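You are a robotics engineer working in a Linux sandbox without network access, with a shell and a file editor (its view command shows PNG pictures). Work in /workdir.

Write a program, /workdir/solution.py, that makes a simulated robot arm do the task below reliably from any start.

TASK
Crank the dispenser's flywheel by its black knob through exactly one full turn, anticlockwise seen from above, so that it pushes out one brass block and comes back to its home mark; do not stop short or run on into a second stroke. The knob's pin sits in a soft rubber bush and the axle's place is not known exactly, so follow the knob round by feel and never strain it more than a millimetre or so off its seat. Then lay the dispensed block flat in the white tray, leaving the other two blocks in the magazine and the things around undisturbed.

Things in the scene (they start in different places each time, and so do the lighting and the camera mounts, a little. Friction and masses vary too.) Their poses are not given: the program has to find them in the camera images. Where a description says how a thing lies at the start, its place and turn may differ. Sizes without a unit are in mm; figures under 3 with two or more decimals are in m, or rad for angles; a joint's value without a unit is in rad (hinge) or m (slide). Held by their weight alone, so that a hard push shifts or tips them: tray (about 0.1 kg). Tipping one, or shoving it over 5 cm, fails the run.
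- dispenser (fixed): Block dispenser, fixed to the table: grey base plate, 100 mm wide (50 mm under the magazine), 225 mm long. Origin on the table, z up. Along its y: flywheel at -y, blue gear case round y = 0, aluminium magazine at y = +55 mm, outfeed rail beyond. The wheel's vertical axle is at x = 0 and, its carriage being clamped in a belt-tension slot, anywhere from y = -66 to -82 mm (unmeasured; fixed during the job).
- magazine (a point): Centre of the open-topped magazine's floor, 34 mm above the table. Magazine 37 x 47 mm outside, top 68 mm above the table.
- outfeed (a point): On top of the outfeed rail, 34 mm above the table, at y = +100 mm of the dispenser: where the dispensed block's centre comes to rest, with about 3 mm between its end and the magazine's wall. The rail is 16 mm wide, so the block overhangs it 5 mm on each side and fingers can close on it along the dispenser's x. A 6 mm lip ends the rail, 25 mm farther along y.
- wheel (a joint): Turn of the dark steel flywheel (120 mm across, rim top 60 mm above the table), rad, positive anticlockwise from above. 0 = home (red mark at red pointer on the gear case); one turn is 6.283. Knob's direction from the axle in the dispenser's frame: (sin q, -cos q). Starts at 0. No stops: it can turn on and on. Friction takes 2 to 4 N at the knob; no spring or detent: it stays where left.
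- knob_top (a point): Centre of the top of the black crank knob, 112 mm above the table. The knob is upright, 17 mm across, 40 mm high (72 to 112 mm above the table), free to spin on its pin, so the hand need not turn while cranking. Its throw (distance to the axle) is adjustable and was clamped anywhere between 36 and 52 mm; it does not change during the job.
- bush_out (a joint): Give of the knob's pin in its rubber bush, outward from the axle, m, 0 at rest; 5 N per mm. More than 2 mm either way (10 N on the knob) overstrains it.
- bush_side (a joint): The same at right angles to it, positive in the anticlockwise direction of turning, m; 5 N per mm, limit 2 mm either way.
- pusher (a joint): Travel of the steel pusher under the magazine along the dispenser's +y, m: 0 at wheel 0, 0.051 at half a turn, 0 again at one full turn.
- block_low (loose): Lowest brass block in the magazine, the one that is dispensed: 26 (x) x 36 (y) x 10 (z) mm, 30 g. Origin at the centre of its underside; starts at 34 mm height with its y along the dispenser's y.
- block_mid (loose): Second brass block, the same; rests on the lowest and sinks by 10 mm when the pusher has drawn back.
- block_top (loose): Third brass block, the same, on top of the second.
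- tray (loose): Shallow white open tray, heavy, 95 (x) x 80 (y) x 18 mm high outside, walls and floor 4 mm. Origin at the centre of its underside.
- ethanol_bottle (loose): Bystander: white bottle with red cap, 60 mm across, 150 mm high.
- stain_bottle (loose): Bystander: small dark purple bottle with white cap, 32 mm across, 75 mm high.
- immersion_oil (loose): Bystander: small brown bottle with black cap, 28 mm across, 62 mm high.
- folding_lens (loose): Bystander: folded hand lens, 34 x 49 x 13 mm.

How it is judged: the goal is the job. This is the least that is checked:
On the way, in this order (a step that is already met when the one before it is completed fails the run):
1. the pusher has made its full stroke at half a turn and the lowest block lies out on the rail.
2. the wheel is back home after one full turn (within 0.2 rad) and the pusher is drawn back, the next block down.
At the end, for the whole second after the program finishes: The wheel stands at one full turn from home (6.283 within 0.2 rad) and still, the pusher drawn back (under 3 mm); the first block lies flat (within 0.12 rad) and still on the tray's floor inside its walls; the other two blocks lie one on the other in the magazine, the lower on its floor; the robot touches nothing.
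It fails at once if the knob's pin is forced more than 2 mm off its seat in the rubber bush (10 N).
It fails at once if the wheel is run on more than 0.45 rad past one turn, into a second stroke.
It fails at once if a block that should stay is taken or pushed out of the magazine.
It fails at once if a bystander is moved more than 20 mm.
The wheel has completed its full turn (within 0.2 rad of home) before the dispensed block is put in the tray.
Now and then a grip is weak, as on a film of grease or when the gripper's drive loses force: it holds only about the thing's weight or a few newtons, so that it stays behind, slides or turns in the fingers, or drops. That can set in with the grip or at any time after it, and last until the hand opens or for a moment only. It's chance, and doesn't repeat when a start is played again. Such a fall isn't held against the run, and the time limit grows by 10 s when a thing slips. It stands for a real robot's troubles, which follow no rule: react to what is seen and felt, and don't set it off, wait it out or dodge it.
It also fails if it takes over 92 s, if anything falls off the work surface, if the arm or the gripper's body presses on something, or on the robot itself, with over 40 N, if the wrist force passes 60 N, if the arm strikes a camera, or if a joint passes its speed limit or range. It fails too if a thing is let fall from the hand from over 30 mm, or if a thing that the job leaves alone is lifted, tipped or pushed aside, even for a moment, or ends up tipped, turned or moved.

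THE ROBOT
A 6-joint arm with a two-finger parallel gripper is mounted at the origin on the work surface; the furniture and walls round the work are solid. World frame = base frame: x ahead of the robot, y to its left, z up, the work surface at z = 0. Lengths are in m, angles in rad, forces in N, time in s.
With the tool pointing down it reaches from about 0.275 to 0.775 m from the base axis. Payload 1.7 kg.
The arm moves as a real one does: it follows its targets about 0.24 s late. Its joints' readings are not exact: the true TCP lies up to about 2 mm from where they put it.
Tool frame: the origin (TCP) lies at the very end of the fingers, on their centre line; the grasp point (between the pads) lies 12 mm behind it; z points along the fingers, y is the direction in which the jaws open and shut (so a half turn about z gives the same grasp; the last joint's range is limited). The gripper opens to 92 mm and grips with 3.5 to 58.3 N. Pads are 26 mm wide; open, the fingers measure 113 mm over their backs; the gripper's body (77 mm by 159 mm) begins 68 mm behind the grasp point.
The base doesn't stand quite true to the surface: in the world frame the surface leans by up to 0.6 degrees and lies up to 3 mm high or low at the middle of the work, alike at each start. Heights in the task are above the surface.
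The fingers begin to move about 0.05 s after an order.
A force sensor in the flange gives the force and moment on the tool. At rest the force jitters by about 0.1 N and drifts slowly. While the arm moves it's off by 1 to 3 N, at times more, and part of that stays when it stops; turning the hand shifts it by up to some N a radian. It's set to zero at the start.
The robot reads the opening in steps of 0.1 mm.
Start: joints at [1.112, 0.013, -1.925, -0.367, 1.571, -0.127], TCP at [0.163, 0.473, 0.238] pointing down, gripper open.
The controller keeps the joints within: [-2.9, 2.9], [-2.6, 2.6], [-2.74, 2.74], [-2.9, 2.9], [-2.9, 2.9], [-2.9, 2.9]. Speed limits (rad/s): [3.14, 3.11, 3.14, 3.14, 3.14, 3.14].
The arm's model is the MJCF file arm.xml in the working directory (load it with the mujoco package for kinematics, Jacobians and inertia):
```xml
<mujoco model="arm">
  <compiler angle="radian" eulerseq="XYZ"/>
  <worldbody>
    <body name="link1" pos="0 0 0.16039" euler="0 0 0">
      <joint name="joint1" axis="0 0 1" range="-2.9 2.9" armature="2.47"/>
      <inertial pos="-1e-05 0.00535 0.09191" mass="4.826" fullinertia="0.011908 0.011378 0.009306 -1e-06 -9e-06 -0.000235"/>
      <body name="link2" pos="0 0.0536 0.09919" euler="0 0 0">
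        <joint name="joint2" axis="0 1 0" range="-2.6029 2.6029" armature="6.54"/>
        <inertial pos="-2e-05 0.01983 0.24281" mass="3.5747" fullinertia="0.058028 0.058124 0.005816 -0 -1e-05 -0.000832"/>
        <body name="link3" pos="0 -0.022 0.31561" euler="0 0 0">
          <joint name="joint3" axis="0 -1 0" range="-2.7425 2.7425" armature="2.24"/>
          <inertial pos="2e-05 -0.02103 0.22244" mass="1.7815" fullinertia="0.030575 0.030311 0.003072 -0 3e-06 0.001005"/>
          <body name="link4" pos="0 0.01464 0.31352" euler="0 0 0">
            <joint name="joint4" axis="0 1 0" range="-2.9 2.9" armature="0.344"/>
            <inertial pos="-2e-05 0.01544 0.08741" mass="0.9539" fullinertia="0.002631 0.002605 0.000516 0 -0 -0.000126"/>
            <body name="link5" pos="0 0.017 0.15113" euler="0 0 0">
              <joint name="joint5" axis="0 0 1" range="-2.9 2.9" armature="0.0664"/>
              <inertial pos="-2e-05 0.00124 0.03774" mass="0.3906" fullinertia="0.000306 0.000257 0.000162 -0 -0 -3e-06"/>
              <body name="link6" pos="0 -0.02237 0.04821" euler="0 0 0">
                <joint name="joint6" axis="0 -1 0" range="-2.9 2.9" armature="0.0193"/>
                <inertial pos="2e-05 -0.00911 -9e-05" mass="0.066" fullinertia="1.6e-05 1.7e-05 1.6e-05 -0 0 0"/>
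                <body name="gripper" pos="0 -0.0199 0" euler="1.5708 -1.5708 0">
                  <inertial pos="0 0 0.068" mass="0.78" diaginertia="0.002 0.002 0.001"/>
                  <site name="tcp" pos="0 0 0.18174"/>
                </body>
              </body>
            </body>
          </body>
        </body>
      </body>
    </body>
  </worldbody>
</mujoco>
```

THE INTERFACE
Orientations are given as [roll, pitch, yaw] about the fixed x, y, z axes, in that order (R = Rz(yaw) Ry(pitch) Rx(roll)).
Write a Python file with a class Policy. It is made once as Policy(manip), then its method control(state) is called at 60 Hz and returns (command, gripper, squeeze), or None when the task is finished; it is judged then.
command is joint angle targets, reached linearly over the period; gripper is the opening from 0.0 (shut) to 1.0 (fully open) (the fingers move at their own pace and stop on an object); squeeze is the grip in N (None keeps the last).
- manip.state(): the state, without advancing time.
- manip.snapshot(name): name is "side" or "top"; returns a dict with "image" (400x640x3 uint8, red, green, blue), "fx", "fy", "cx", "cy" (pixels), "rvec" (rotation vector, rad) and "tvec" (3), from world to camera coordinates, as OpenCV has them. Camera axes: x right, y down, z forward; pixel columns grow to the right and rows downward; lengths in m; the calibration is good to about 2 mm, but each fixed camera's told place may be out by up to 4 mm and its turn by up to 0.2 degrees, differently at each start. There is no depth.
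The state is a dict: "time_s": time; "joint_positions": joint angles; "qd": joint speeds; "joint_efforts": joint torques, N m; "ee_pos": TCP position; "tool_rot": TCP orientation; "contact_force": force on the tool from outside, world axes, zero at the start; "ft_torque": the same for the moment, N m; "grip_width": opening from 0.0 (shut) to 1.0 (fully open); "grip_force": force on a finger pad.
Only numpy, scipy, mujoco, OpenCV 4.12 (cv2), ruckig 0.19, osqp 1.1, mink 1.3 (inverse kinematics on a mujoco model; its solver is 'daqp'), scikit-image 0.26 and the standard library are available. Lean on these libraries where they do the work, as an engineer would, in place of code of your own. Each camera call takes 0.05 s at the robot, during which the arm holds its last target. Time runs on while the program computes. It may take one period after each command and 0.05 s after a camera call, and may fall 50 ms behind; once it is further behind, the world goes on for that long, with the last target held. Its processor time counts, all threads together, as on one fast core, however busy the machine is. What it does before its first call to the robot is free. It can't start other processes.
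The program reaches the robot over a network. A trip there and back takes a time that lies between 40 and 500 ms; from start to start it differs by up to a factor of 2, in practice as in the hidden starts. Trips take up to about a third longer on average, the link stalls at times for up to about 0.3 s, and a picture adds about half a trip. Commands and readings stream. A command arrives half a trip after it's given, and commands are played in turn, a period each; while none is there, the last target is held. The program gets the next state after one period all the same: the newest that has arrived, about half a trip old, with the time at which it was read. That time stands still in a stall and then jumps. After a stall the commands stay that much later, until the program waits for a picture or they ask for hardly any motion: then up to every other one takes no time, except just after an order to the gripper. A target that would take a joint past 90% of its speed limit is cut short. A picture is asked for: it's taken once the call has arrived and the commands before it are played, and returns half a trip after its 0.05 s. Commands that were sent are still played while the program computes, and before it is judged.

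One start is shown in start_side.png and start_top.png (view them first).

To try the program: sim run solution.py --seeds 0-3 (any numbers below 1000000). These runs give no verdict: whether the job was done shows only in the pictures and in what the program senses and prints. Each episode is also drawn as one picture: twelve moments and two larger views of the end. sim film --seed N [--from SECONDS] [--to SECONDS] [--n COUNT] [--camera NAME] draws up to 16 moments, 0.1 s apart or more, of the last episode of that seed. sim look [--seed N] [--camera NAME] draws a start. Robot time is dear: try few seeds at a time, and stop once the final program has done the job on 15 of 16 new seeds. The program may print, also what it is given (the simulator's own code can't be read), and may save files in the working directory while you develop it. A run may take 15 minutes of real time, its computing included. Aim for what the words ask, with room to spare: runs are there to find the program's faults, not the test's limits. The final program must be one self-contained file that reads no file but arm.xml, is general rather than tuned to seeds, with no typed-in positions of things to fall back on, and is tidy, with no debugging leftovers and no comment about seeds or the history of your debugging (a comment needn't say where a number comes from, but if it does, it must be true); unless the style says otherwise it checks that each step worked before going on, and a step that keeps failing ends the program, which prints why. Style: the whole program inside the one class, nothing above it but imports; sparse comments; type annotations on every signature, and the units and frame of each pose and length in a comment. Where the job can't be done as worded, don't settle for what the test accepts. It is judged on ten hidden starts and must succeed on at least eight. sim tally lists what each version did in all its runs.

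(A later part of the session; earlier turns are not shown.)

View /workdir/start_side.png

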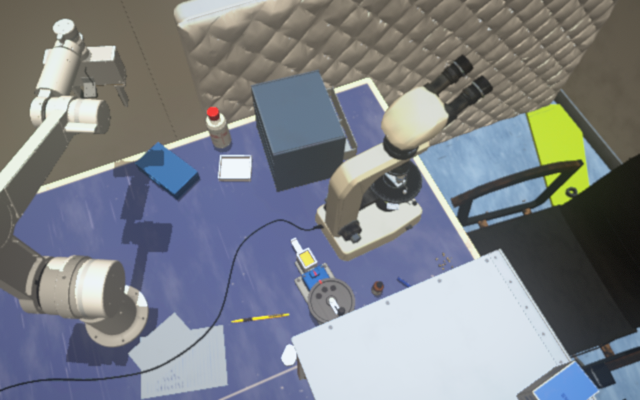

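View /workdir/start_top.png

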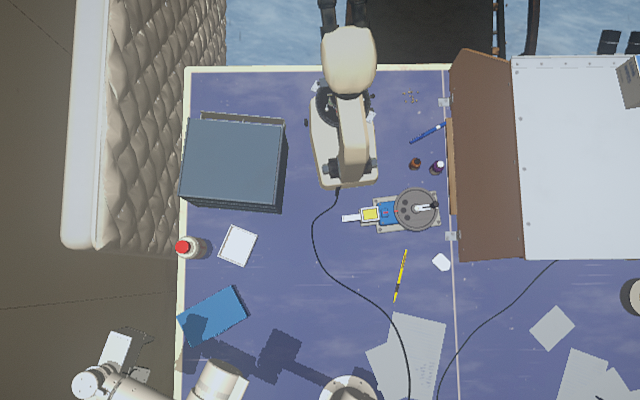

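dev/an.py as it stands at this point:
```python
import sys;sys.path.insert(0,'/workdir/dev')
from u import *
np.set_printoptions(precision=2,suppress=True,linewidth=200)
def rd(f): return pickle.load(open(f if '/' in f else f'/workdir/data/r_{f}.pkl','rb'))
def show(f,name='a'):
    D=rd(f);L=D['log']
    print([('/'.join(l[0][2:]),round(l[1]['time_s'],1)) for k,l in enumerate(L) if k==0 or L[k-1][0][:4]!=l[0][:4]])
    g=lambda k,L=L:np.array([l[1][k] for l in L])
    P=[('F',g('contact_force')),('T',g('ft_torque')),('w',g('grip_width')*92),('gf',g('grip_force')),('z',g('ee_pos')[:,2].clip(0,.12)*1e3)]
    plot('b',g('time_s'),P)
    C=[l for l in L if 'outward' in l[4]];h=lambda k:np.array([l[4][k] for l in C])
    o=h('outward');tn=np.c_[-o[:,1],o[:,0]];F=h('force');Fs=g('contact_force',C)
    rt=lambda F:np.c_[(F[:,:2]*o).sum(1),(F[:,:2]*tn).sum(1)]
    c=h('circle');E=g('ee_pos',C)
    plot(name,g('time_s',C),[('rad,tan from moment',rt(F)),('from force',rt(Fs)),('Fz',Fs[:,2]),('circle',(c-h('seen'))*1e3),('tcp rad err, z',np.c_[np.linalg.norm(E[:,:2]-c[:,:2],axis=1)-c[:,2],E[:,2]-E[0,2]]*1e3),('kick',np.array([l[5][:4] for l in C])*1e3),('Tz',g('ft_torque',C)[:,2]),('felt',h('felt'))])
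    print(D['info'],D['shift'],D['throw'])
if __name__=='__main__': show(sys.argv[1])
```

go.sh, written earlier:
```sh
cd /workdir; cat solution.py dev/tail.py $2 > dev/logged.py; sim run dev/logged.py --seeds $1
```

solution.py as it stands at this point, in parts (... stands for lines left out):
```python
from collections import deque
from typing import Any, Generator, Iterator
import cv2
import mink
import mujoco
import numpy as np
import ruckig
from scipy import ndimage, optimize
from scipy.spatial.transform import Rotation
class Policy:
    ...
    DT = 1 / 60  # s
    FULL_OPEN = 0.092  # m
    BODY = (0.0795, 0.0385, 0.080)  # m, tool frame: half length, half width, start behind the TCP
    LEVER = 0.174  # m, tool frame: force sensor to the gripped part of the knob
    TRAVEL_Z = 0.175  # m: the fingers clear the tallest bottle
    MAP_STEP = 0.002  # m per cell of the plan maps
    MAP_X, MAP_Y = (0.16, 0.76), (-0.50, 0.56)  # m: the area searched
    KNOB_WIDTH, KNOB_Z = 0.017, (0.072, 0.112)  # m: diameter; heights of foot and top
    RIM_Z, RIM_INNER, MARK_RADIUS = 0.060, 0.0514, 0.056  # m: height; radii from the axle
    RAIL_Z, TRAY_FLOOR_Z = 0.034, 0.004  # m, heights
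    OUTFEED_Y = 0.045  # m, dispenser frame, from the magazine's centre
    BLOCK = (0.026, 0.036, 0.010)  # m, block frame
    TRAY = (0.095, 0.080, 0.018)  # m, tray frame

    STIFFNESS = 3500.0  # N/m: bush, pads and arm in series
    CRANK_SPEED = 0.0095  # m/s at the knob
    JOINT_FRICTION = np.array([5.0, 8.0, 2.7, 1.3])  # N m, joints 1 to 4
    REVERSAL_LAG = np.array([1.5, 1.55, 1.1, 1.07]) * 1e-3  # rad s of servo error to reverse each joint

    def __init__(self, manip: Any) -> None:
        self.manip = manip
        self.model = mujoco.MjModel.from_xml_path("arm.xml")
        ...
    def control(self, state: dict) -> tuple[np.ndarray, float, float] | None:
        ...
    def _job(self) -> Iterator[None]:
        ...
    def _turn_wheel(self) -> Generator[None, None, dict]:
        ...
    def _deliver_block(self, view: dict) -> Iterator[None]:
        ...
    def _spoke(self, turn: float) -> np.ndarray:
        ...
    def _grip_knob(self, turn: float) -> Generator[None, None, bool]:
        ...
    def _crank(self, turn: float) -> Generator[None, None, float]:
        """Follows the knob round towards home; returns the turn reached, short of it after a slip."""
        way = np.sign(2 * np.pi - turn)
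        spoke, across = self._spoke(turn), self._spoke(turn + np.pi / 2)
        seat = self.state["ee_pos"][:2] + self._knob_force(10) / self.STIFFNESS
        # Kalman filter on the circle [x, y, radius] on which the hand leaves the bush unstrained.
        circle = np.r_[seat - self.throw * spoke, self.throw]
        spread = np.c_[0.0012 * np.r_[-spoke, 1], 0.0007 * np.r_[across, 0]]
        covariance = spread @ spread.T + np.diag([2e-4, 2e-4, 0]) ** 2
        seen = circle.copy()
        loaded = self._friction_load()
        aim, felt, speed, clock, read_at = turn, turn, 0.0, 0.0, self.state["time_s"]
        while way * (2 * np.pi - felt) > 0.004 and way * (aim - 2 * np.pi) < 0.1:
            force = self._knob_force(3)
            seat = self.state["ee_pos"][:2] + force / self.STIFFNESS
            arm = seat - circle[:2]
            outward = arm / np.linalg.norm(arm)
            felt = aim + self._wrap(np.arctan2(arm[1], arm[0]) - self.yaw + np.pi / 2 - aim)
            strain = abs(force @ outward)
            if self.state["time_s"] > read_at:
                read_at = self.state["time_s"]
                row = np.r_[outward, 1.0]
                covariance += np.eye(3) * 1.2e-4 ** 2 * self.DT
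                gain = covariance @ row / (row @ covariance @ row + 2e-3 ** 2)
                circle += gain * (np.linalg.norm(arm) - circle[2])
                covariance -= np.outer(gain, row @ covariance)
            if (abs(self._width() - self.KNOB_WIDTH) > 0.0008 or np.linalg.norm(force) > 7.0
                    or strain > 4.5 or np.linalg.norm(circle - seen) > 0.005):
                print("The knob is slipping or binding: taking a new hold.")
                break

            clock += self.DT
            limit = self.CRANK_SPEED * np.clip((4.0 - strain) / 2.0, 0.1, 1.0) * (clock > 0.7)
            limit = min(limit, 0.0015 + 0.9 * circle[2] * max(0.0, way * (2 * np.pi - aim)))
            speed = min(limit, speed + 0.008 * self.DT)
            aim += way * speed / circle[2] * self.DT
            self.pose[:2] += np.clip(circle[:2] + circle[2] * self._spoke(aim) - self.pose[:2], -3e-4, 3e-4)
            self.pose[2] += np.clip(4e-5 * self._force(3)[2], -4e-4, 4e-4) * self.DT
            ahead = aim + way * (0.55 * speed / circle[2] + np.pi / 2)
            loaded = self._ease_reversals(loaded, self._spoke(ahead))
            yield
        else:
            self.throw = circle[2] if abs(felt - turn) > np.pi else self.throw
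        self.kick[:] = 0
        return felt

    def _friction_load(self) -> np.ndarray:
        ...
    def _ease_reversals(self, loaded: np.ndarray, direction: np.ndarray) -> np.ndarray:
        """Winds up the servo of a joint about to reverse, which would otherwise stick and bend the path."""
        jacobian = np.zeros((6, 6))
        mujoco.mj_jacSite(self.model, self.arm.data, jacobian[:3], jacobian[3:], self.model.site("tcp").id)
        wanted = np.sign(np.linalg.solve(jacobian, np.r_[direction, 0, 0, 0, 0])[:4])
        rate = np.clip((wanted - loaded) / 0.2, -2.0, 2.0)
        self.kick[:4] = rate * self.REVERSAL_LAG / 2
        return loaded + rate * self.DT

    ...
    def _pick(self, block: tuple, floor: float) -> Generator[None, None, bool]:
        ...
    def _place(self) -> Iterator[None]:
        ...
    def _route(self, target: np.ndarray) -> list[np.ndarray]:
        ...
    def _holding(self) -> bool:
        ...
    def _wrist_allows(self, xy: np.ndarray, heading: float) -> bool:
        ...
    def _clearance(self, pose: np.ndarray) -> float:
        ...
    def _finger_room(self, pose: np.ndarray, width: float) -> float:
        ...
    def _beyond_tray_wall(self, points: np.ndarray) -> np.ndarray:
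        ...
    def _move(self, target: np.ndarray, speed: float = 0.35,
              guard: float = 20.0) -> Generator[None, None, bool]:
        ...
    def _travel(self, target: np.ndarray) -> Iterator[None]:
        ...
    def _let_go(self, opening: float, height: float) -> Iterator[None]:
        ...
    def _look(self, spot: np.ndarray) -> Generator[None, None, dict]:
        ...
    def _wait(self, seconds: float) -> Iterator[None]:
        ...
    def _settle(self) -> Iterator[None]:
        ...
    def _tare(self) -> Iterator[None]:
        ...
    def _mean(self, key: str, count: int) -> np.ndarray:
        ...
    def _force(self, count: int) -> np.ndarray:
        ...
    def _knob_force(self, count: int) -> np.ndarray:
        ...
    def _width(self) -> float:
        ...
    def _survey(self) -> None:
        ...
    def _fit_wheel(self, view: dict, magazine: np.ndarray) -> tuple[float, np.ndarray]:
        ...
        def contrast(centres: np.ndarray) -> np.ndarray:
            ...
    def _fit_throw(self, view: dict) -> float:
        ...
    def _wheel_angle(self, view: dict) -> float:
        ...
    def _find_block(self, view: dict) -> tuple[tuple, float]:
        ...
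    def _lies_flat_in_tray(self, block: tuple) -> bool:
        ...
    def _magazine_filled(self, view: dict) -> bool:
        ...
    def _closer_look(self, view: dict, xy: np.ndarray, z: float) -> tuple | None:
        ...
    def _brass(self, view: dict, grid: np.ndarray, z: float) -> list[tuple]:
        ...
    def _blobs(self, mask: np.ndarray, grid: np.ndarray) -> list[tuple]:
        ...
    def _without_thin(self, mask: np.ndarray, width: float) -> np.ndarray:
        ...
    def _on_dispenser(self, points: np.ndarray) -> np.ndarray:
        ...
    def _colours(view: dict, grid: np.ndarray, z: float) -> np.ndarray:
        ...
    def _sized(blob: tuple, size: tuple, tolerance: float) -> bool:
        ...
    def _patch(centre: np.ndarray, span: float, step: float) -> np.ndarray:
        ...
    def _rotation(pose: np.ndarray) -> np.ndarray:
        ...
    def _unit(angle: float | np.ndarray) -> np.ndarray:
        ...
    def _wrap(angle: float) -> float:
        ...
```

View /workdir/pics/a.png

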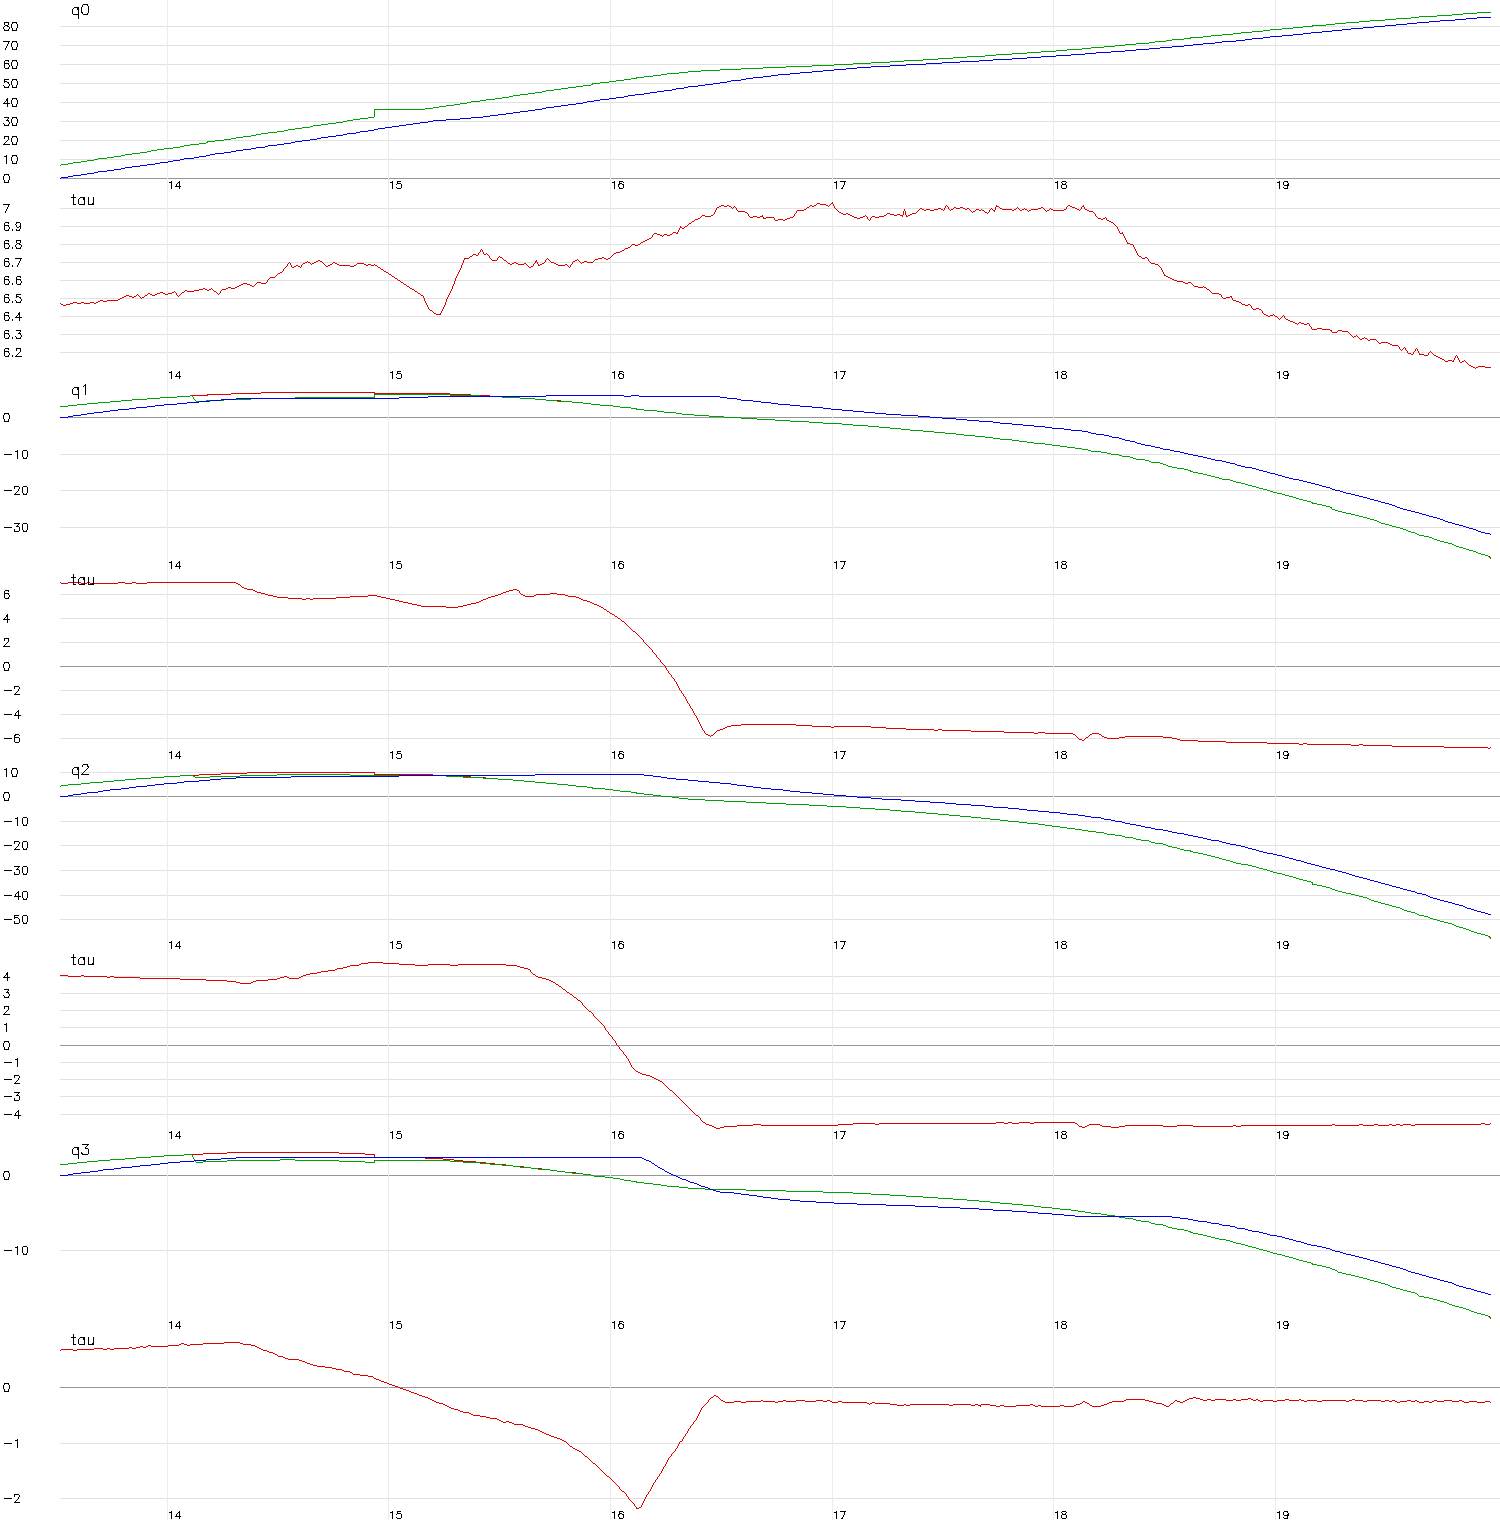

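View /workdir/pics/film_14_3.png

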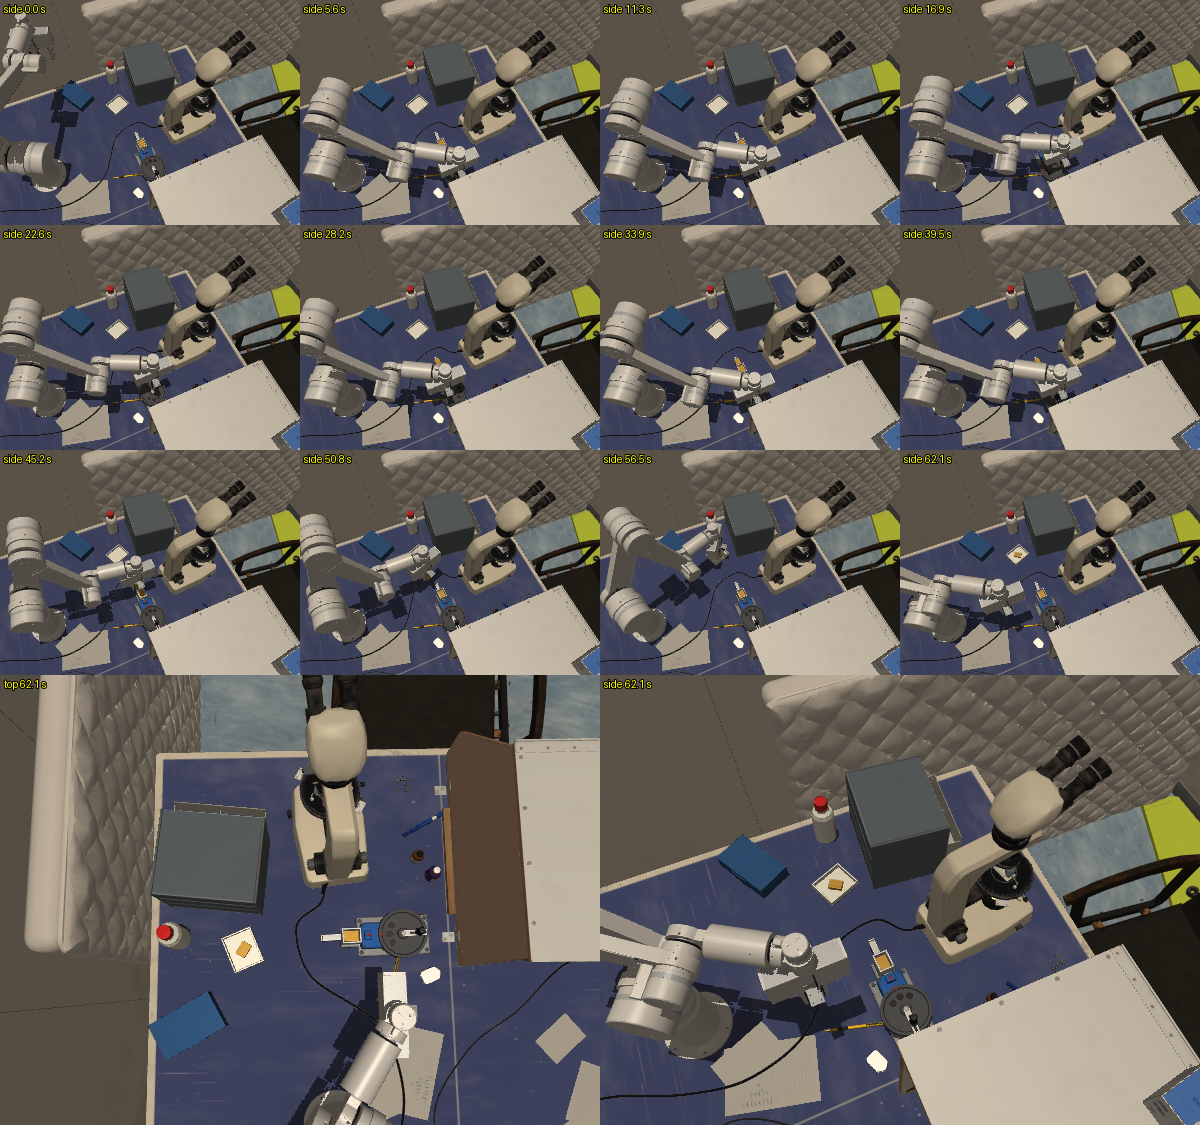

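```bash
cd /workdir/dev; cat > pulse.py <<'E'
import numpy as np,itertools
def sim(lead,rate,gain,acc,fs,A=1.5e-3,L=.47,tail=.2):
    # vectorised; joint reverses from + to - at t=0
    dt=.002;ki=6700.;kp=ki*.2;kd=kp*.05;f=5*fs;a=acc/L
    t=-2.;q=-.5*a*4+0*fs;I=f/ki+0*q;ld=1+0*q;n1=q.copy();k1=0*q;lo=0*q;hi=0*q;n2=n1.copy();k2=k1.copy()
    for t in np.arange(-2,3,dt):
        r=np.clip((np.where(t+lead>0,-1,1)-ld)/tail,-rate,rate);ld=ld+r*dt
        k1+=(r*A*gain/2-k1)*dt/.06;k2+=(k1-k2)*dt/.06;n1+=(-.5*a*t*t-n1)*dt/.06;n2+=(n1-n2)*dt/.06
        e=n2+k2-q;I=I+e*dt;u=kp*e+ki*I
        q=q+np.sign(u)*np.maximum(abs(u)-f,0)/kd*dt
        if t>-1.2: lo=np.minimum(lo,(q-n2)*L);hi=np.maximum(hi,(q-n2)*L)
    return lo*1e3,hi*1e3
print(sim(.55,2,1,2.5e-3,np.ones(1)),sim(0,2,0,3.6e-3,np.ones(1)))
P=np.array(list(itertools.product([0,.1,.2,.3,.4],[2,2.5,3,4],[.9,1,1.1,1.2],[1.4e-3,2.1e-3],[.8,1,1.2])))
lo,hi=sim(*P.T);w=np.maximum(-lo,hi).reshape(-1,6)
for i in np.argsort(w.max(1))[:25]: print(P[6*i,:3],w[i].round(2))
E
python pulse.py
```

```text
(array([-0.49499683]), array([1.06013775])) (array([-0.]), array([1.42401181]))
[0.1 4.  1. ] [0.39 0.06 0.35 0.37 0.08 0.4 ]
[0.1 3.  1. ] [0.38 0.09 0.35 0.36 0.13 0.4 ]
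[0.1 2.5 1. ] [0.38 0.14 0.36 0.38 0.19 0.41]
[0. 4. 1.] [0.41 0.09 0.33 0.4  0.12 0.37]
[0. 3. 1.] [0.42 0.14 0.33 0.42 0.19 0.38]
[0.3 2.  1.1] [0.4  0.1  0.34 0.33 0.15 0.44]
[0.  2.5 1. ] [0.44 0.19 0.34 0.44 0.26 0.41]
[0.3 2.5 1.1] [0.44 0.1  0.34 0.36 0.15 0.45]
[0.1 2.  1. ] [0.41 0.23 0.37 0.41 0.31 0.46]
[0.2 2.5 1. ] [0.32 0.11 0.4  0.28 0.16 0.47]
[0.2 3.  1. ] [0.33 0.1  0.4  0.29 0.15 0.47]
[0.2 4.  1. ] [0.36 0.09 0.4  0.32 0.14 0.47]
[0.2 2.  1. ] [0.33 0.17 0.4  0.3  0.24 0.47]
[0.2 2.  1.1] [0.48 0.17 0.28 0.45 0.17 0.35]
[0.3 3.  1.1] [0.48 0.1  0.35 0.42 0.15 0.45]
[0.4 2.  1.2] [0.48 0.16 0.33 0.33 0.24 0.49]
[0.2 2.5 1.1] [0.5  0.13 0.26 0.46 0.09 0.32]
[0.  4.  0.9] [0.21 0.2  0.46 0.21 0.22 0.5 ]
[0.  3.  0.9] [0.24 0.21 0.46 0.25 0.26 0.5 ]
[0. 2. 1.] [0.46 0.29 0.4  0.47 0.38 0.51]
[0.  2.5 0.9] [0.27 0.25 0.46 0.29 0.32 0.51]
[0.2 3.  1.1] [0.52 0.13 0.26 0.49 0.08 0.32]
[0.1 3.  0.9] [0.19 0.22 0.48 0.17 0.25 0.53]
[0.1 4.  0.9] [0.18 0.22 0.48 0.16 0.25 0.54]
[0.1 2.5 0.9] [0.21 0.23 0.48 0.2  0.28 0.54]
```

```bash
cd /workdir; python - <<'E'
s=open('solution.py').read()
s=s.replace("CRANK_SPEED = 0.0095  # m/s at the knob","CRANK_RATE = 0.22  # rad/s")
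s=s.replace("""            limit = self.CRANK_SPEED * np.clip((4.0 - strain) / 2.0, 0.1, 1.0) * (clock > 0.7)
            limit = min(limit, 0.0015 + 0.9 * circle[2] * max(0.0, way * (2 * np.pi - aim)))
            speed = min(limit, speed + 0.008 * self.DT)
            aim += way * speed / circle[2] * self.DT
""","""            limit = self.CRANK_RATE * np.clip((4.5 - strain) / 2.0, 0.4, 1.0) * (clock > 0.7)
            limit = min(limit, 0.04 + 0.9 * max(0.0, way * (2 * np.pi - aim)))
            speed = min(limit, speed + 0.2 * self.DT)
            aim += way * speed * self.DT
""")
s=s.replace("(0.55 * speed / circle[2] + np.pi / 2)","(0.2 * speed + np.pi / 2)").replace("/ 0.2, -2.0, 2.0)","/ 0.2, -2.3, 2.3)")
open('solution.py','w').write(s)
E
cat > dev/sm.py <<'E'
from an import *
for f in sys.argv[1:]:
    D=rd(f);L=D['log'];g=lambda k,L:np.array([l[1][k] for l in L])
    C=[l for l in L if 'outward' in l[4]];h=lambda k:np.array([l[4][k] for l in C])
    o=h('outward');F=h('force');r=(F*o).sum(1);tn=F[:,1]*o[:,0]-F[:,0]*o[:,1]
    Fx=F-F.mean(0);Tz=g('ft_torque',C)[:,2];d=np.linalg.lstsq(np.c_[F[:,1],-F[:,0],np.ones(len(F))],Tz,rcond=None)[0]
    Pl=[l for l in L if '_place' in l[0]];k=[i for i,l in enumerate(Pl) if '_let_go' in l[0]]
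    Pk=[l for l in L if '_pick' in l[0]]
    zc=(Pl[k[0]][1]['ee_pos'][2]*1e3,Pl[k[0]][2][3:],g('contact_force',Pl)[:,2].max().round(1)) if k else None
    print(f[-10:-4],'T %.0f r seen %.1f felt %.1f | rad %.1f..%.1f tan %.1f |F| %.1f Fz %.1f | dc'%(L[-1][1]['time_s'],D['info']['throw']*1e3,D['throw']*1e3,r.min(),r.max(),np.median(tn),np.linalg.norm(F,axis=1).max(),abs(g('contact_force',C)[:,2]).max()),(h('circle')-h('seen'))[-1]*1e3,'touch %.1f'%((D['shift']-D['info']['shift'])[0]*1e3),'dxy',d[:2]*1e3,'\n     pick z %.1f w %.1f'%(g('ee_pos',Pk)[:,2].min()*1e3,Pk[-1][1]['grip_width']*92) if Pk else '','place',zc)
E
bash dev/go.sh 4,6,10,11; python dev/sm.py $(ls -t data/r_*|head -4)
```

```text
seed 4: ran (45.43 s, 0.17 s of it while the program computed)
  peaks (forces smoothed over 0.04 s; joint_speed as a share of its limit): {'wrist_N': 34.12, 'joint_speed': 0.39}
  printed:
    The knob is slipping or binding: taking a new hold.
    The wheel stands at 0.105 rad.
    The knob is slipping or binding: taking a new hold.
    The wheel stands at -0.183 rad.
    /workdir/data/r_a26b8d.pkl
    The wheel stands at -0.122 rad.
    The wheel stands at -0.017 rad.
    Stopped: the wheel could not be brought round to its home mark.
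seed 6: ran (67.76 s, 0.56 s of it while the program computed)
  peaks (forces smoothed over 0.04 s; joint_speed as a share of its limit): {'wrist_N': 6.19, 'joint_speed': 0.4}
  printed:
    /workdir/data/r_065dda.pkl
    The wheel stands at 6.292 rad.
    Done: the wheel is home after one turn and the block lies in the tray.
seed 10: ran (91.98 s, 0.53 s of it while the program computed)
  peaks (forces smoothed over 0.04 s; joint_speed as a share of its limit): {'wrist_N': 6.48, 'joint_speed': 0.41}
  printed:
    /workdir/data/r_85ef05.pkl
    The wheel stands at 6.266 rad.
    The block is not in the fingers: looking for it.
    The block is not in the fingers: looking for it.
    The block is not in the fingers: looking for it.
    The block is not in the fingers: looking for it.
    Stopped: the block could not be laid in the tray.
seed 11: ran (66.27 s, 0.42 s of it while the program computed)
  peaks (forces smoothed over 0.04 s; joint_speed as a share of its limit): {'wrist_N': 26.04, 'joint_speed': 0.42}
  printed:
    The knob is slipping or binding: taking a new hold.
    The wheel stands at 2.801 rad.
    /workdir/data/r_0b004c.pkl
    The knob is slipping or binding: taking a new hold.
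    The wheel stands at 3.674 rad.
    The wheel stands at 4.040 rad.
    The wheel stands at 4.040 rad.
    Stopped: the wheel could not be brought round to its home mark.
seed 4 drawn, picture: /workdir/pics/film_18_4.png
seed 6 drawn, picture: /workdir/pics/film_18_6.png
seed 10 drawn, picture: /workdir/pics/film_18_10.png
seed 11 drawn, picture: /workdir/pics/film_18_11.png
4 run
85ef05 T 90 r seen 39.5 felt 39.7 | rad -1.4..1.3 tan -3.3 |F| 6.6 Fz 6.0 | dc [ 2.11 -0.35  0.19] touch -1.6 dxy [ 0.62 -5.43] 
     pick z 36.7 w 36.0 place None
0b004c T 65 r seen 54.9 felt 54.9 | rad -3.7..2.5 tan -1.8 |F| 5.5 Fz 5.8 | dc [ 3.79  0.24 -3.22] touch -14.4 dxy [-0.1   0.97]  place None
065dda T 66 r seen 45.5 felt 46.1 | rad -1.9..1.5 tan -2.5 |F| 5.8 Fz 6.0 | dc [-2.94  0.63  0.61] touch 1.9 dxy [ 1.72 -3.31] 
     pick z 35.0 w 25.8 place (np.float64(7.859410626984578), array([0.86, 0.  ]), np.float64(6.8))
a26b8d T 44 r seen 46.7 felt 46.7 | rad -0.5..4.1 tan -1.3 |F| 7.0 Fz 4.3 | dc [ 0.05 -0.07  0.04] touch -14.1 dxy [1.28 0.73]  place None
```

```bash
cd /workdir/dev; cat > seg.py <<'E'
from an import *
def seg(f,a,b,name):
    L=[l for l in rd(f)['log'] if a<l[1]['time_s']<b];g=lambda k:np.array([l[1][k] for l in L]);P=np.array([l[2] for l in L]);E=g('ee_pos')
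    print([('/'.join(l[0][2:]),round(l[1]['time_s'],1)) for k,l in enumerate(L) if k==0 or L[k-1][0][:4]!=l[0][:4]])
    plot(name,g('time_s'),[('F',g('contact_force')),('T',g('ft_torque')),('w',np.c_[g('grip_width')*92,[l[3]*1e3 for l in L]].clip(0,45)),('gf',g('grip_force')),('xy',((np.c_[E[:,:2],P[:,:2]]-np.tile(E[len(E)//3,:2],2))*1e3).clip(-25,25)),('z',E[:,2].clip(0,.12)*1e3)],H=160)
if __name__=='__main__': seg(sys.argv[1],float(sys.argv[2]),float(sys.argv[3]),sys.argv[4])
E
python seg.py a26b8d 4.5 24 a; python an.py 0b004c >/dev/null; cp ../pics/a.png ../pics/c.png;python seg.py a26b8d 4.5 24 a >/dev/null; python seg.py 85ef05 45 70 d
```

View /workdir/pics/a.png

View /workdir/pics/c.png

View /workdir/pics/d.png

View /workdir/pics/film_18_10.png

```text
[('_grip_knob/_move', 4.5), ('_grip_knob/_settle', 5.5), ('_grip_knob/_tare/_wait', 6.0), ('_grip_knob', 6.2), ('_grip_knob/_move', 7.5), ('_grip_knob/_settle', 7.9), ('_grip_knob/_tare/_wait', 8.8), ('_grip_knob', 9.0), ('_grip_knob/_wait', 9.9), ('_crank', 10.4), ('_let_go/_wait', 13.4), ('_let_go/_move', 14.0), ('_look/_travel/_move', 14.7), ('_look/_wait', 16.6), ('_grip_knob/_travel/_move', 16.8), ('_grip_knob/_move', 18.9), ('_grip_knob/_settle', 20.5), ('_grip_knob/_tare/_wait', 20.8), ('_grip_knob', 21.1), ('_grip_knob/_move', 21.3), ('_grip_knob/_settle', 21.9), ('_grip_knob/_tare/_wait', 22.6), ('_grip_knob', 22.9)]
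[('_look/_travel/_move', 45.0), ('_look/_wait', 46.7), ('_pick/_travel/_move', 46.9), ('_pick/_settle', 49.2), ('_pick/_move', 50.2), ('_pick/_settle', 52.9), ('_pick', 52.9), ('_pick/_wait', 53.7), ('_pick/_let_go/_wait', 54.1), ('_look/_travel/_move', 55.4), ('_look/_wait', 57.6), ('_pick/_travel/_move', 57.8), ('_pick/_settle', 60.1), ('_pick/_move', 61.0), ('_pick/_settle', 63.7), ('_pick', 63.8), ('_pick/_wait', 64.6), ('_pick/_let_go/_wait', 64.9), ('_look/_travel/_move', 66.3), ('_look/_wait', 68.4), ('_pick/_travel/_move', 68.6)]
```

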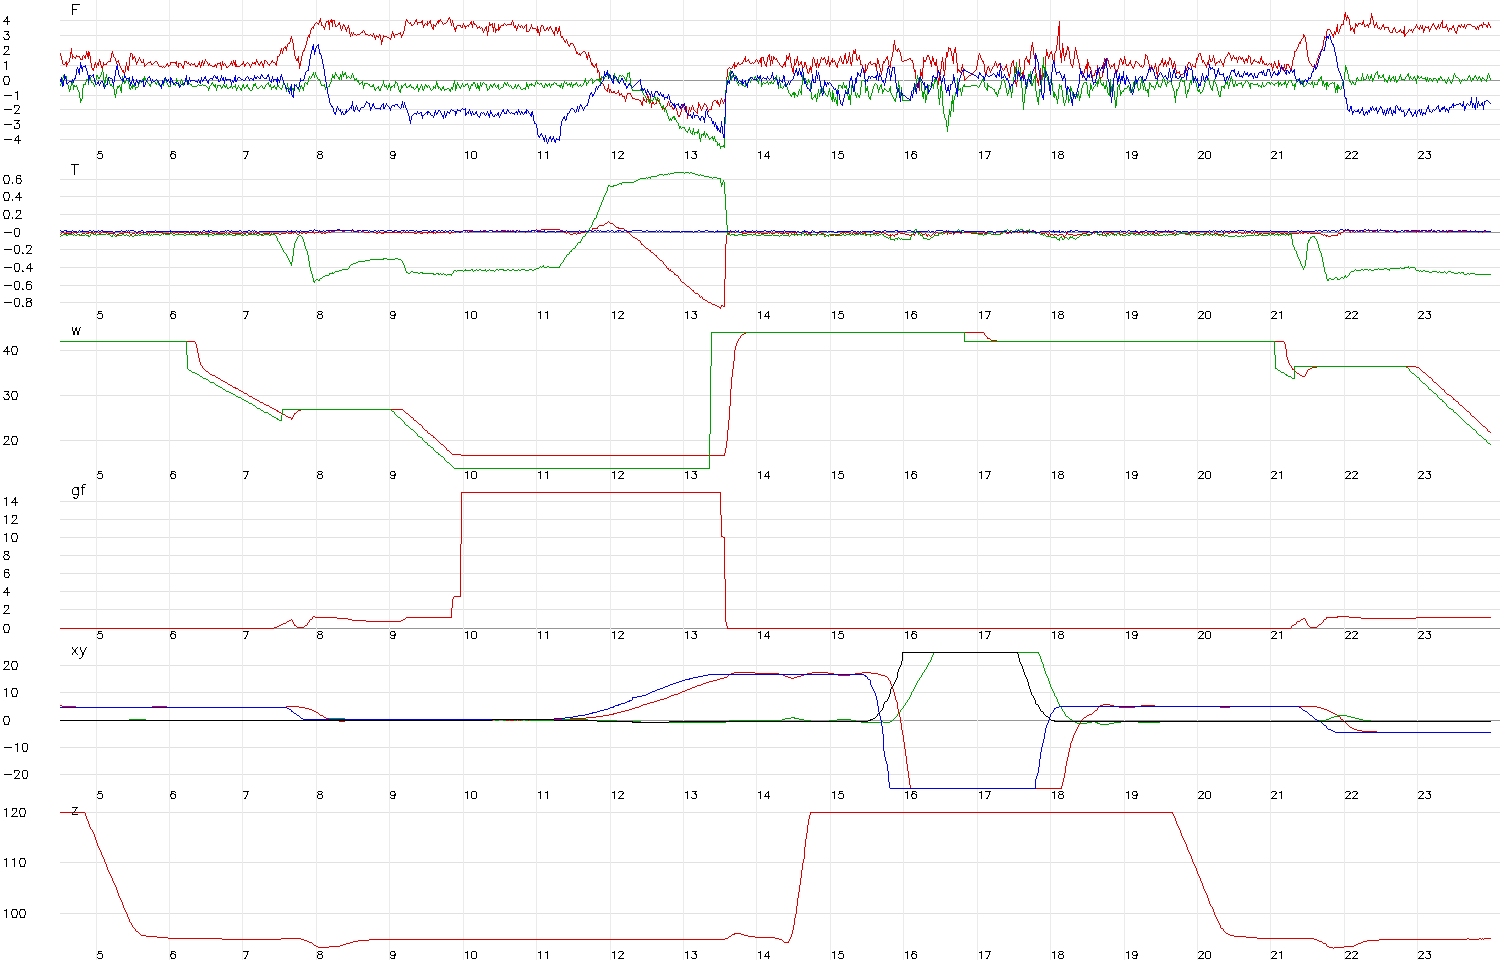

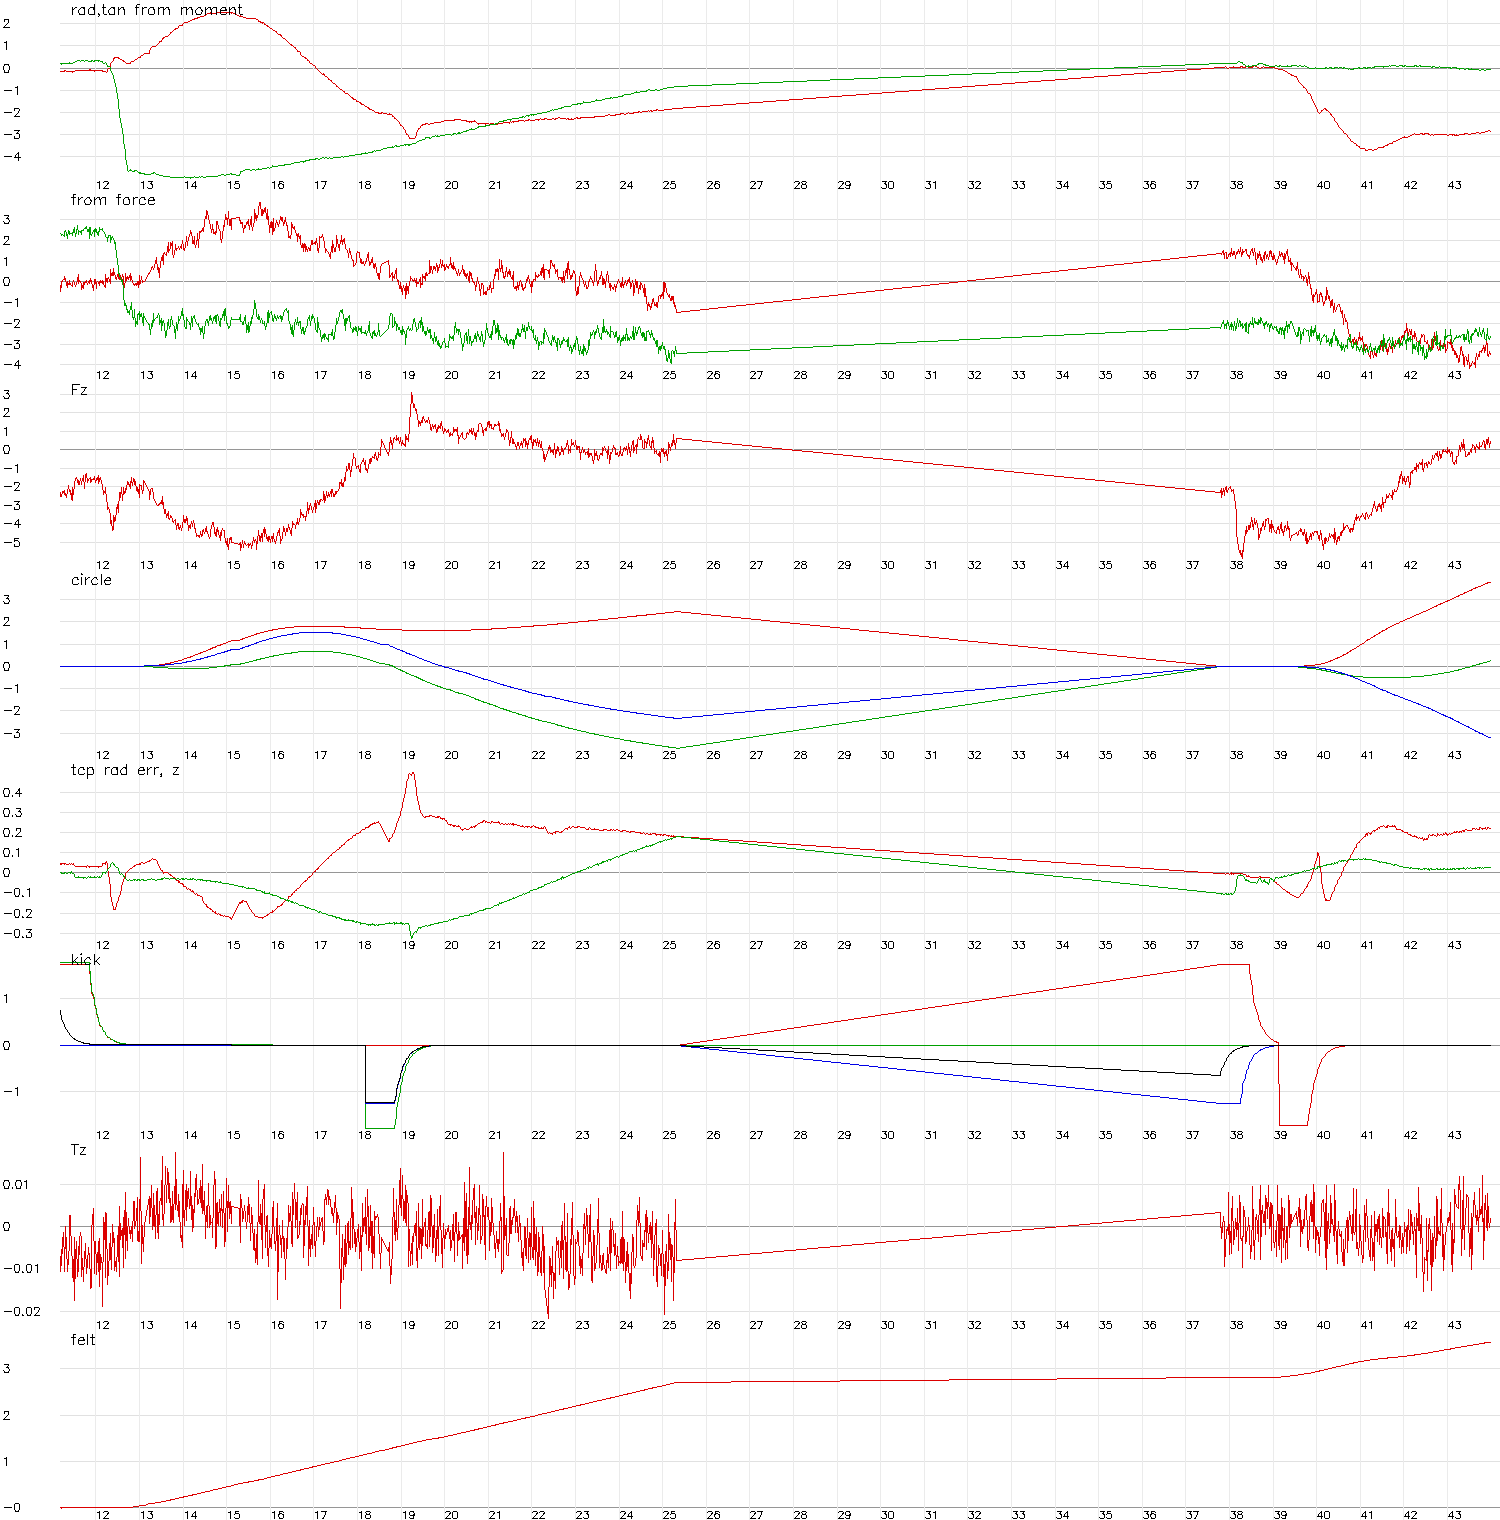

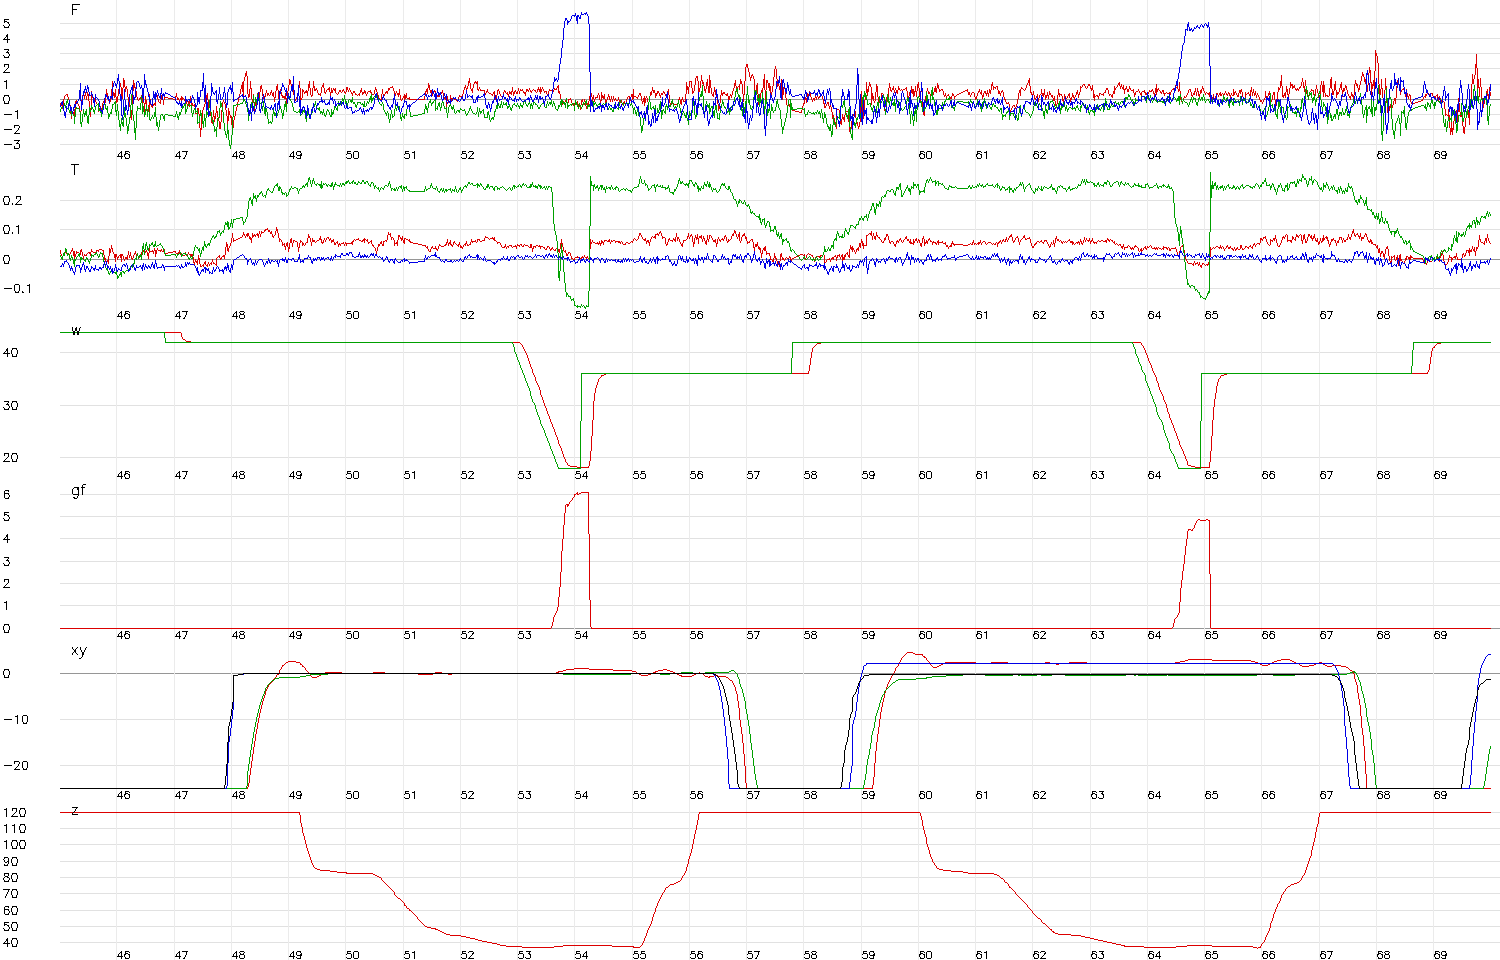

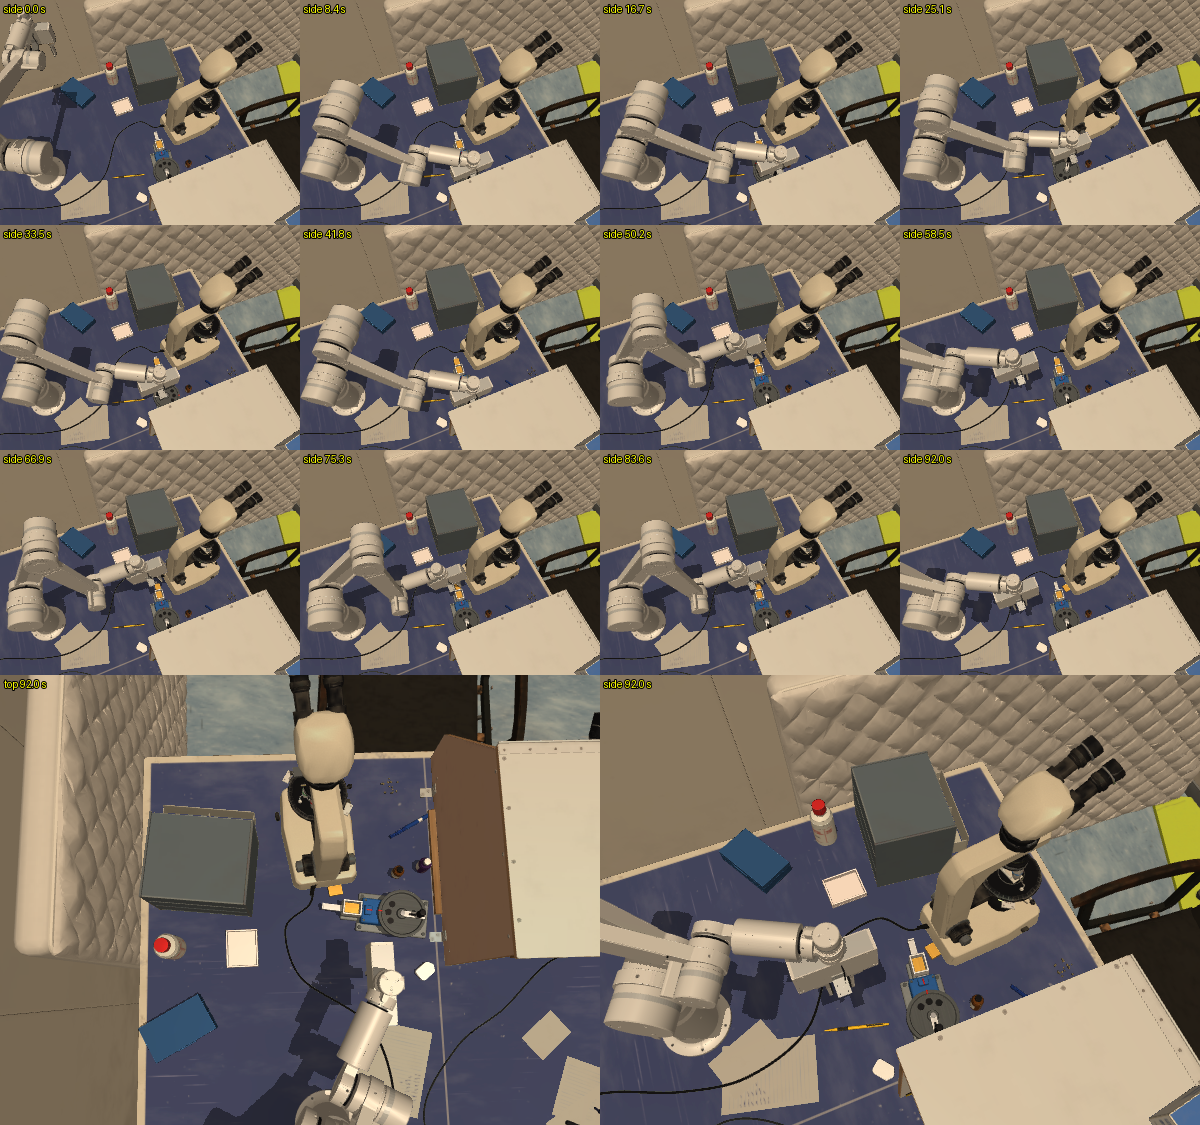

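```bash
cd /workdir; cat > dev/probe.py <<'E'

class Policy(Base):
    def _job(s):
        s.arm.update(s.state["joint_positions"]); s.pose=np.r_[s.state["ee_pos"], s.state["tool_rot"][2]-np.pi/2, 0.0]
        s._survey(); s.opening=0.
        m=s.magazine+s.shift
        for n,p in [('tray',[*(s.tray[0]+s.shift),.004,-.7,0]),('t1',[.36,.12,0,0,0]),('t2',[.40,-.05,0,0,0]),('knob',[*(s.axle+s.shift+s.throw*s._spoke(0)),.112,0,0]),('t3',[.48,.10,0,0,0])]:
            p=np.array(p)
            yield from s._travel(p+[0,0,.009,0,0]); yield from s._settle()
            yield from s._move(p-[0,0,.008,0,0],.005,guard=1.5)
            print(n,p[:2].round(3),'dz mm %.1f'%((s.pose[2]-.0005-p[2])*1e3))
E
(cat solution.py; echo "Base=Policy"; cat dev/probe.py) > dev/pr.py; sim run dev/pr.py --seeds 0,6,10
```

```text
seed 0: stopped at 13.34 s: the program stopped with an error, or used up its computing time (13.34 s, 0.05 s of it while the program computed)
  peaks (forces smoothed over 0.04 s; joint_speed as a share of its limit): {'wrist_N': 37.02, 'joint_speed': 0.47}
  printed:
    Traceback (most recent call last):
      File "/workdir/dev/pr.py", line 60, in control
        next(self.steps)
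        ~~~~^^^^^^^^^^^^
      File "/workdir/dev/pr.py", line 555, in _job
        yield from s._travel(p+[0,0,.009,0,0]); yield from s._settle()
        ^^^^^^^^^^^^^^^^^^^^^^^^^^^^^^^^^^^^^^
      File "/workdir/dev/pr.py", line 335, in _travel
        yield from self._move(np.r_[self.pose[:2], height, self.pose[3:]])
      File "/workdir/dev/pr.py", line 327, in _move
        raise RuntimeError("the hand ran into something")
    RuntimeError: the hand ran into something
    tray [0.437 0.164] dz mm 0.6
    t1 [0.36 0.12] dz mm 0.8
seed 6: stopped at 13.06 s: the program stopped with an error, or used up its computing time (13.06 s, 0.06 s of it while the program computed)
  peaks (forces smoothed over 0.04 s; joint_speed as a share of its limit): {'wrist_N': 51.11, 'joint_speed': 0.5}
  printed:
    Traceback (most recent call last):
      File "/workdir/dev/pr.py", line 60, in control
        next(self.steps)
        ~~~~^^^^^^^^^^^^
      File "/workdir/dev/pr.py", line 555, in _job
        yield from s._travel(p+[0,0,.009,0,0]); yield from s._settle()
        ^^^^^^^^^^^^^^^^^^^^^^^^^^^^^^^^^^^^^^
      File "/workdir/dev/pr.py", line 335, in _travel
        yield from self._move(np.r_[self.pose[:2], height, self.pose[3:]])
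      File "/workdir/dev/pr.py", line 327, in _move
        raise RuntimeError("the hand ran into something")
    RuntimeError: the hand ran into something
    tray [0.408 0.319] dz mm 1.8
    t1 [0.36 0.12] dz mm 0.8
seed 10: stopped at 13.35 s: the force at the wrist passed 60 N (13.35 s, 0.06 s of it while the program computed)
  peaks (forces smoothed over 0.04 s; joint_speed as a share of its limit): {'wrist_N': 60.05, 'joint_speed': 0.47}
  printed:
    tray [0.433 0.206] dz mm 0.9
seed 0 drawn, picture: /workdir/pics/film_21_0.png
seed 6 drawn, picture: /workdir/pics/film_21_6.png
seed 10 drawn, picture: /workdir/pics/film_21_10.png
3 run
```

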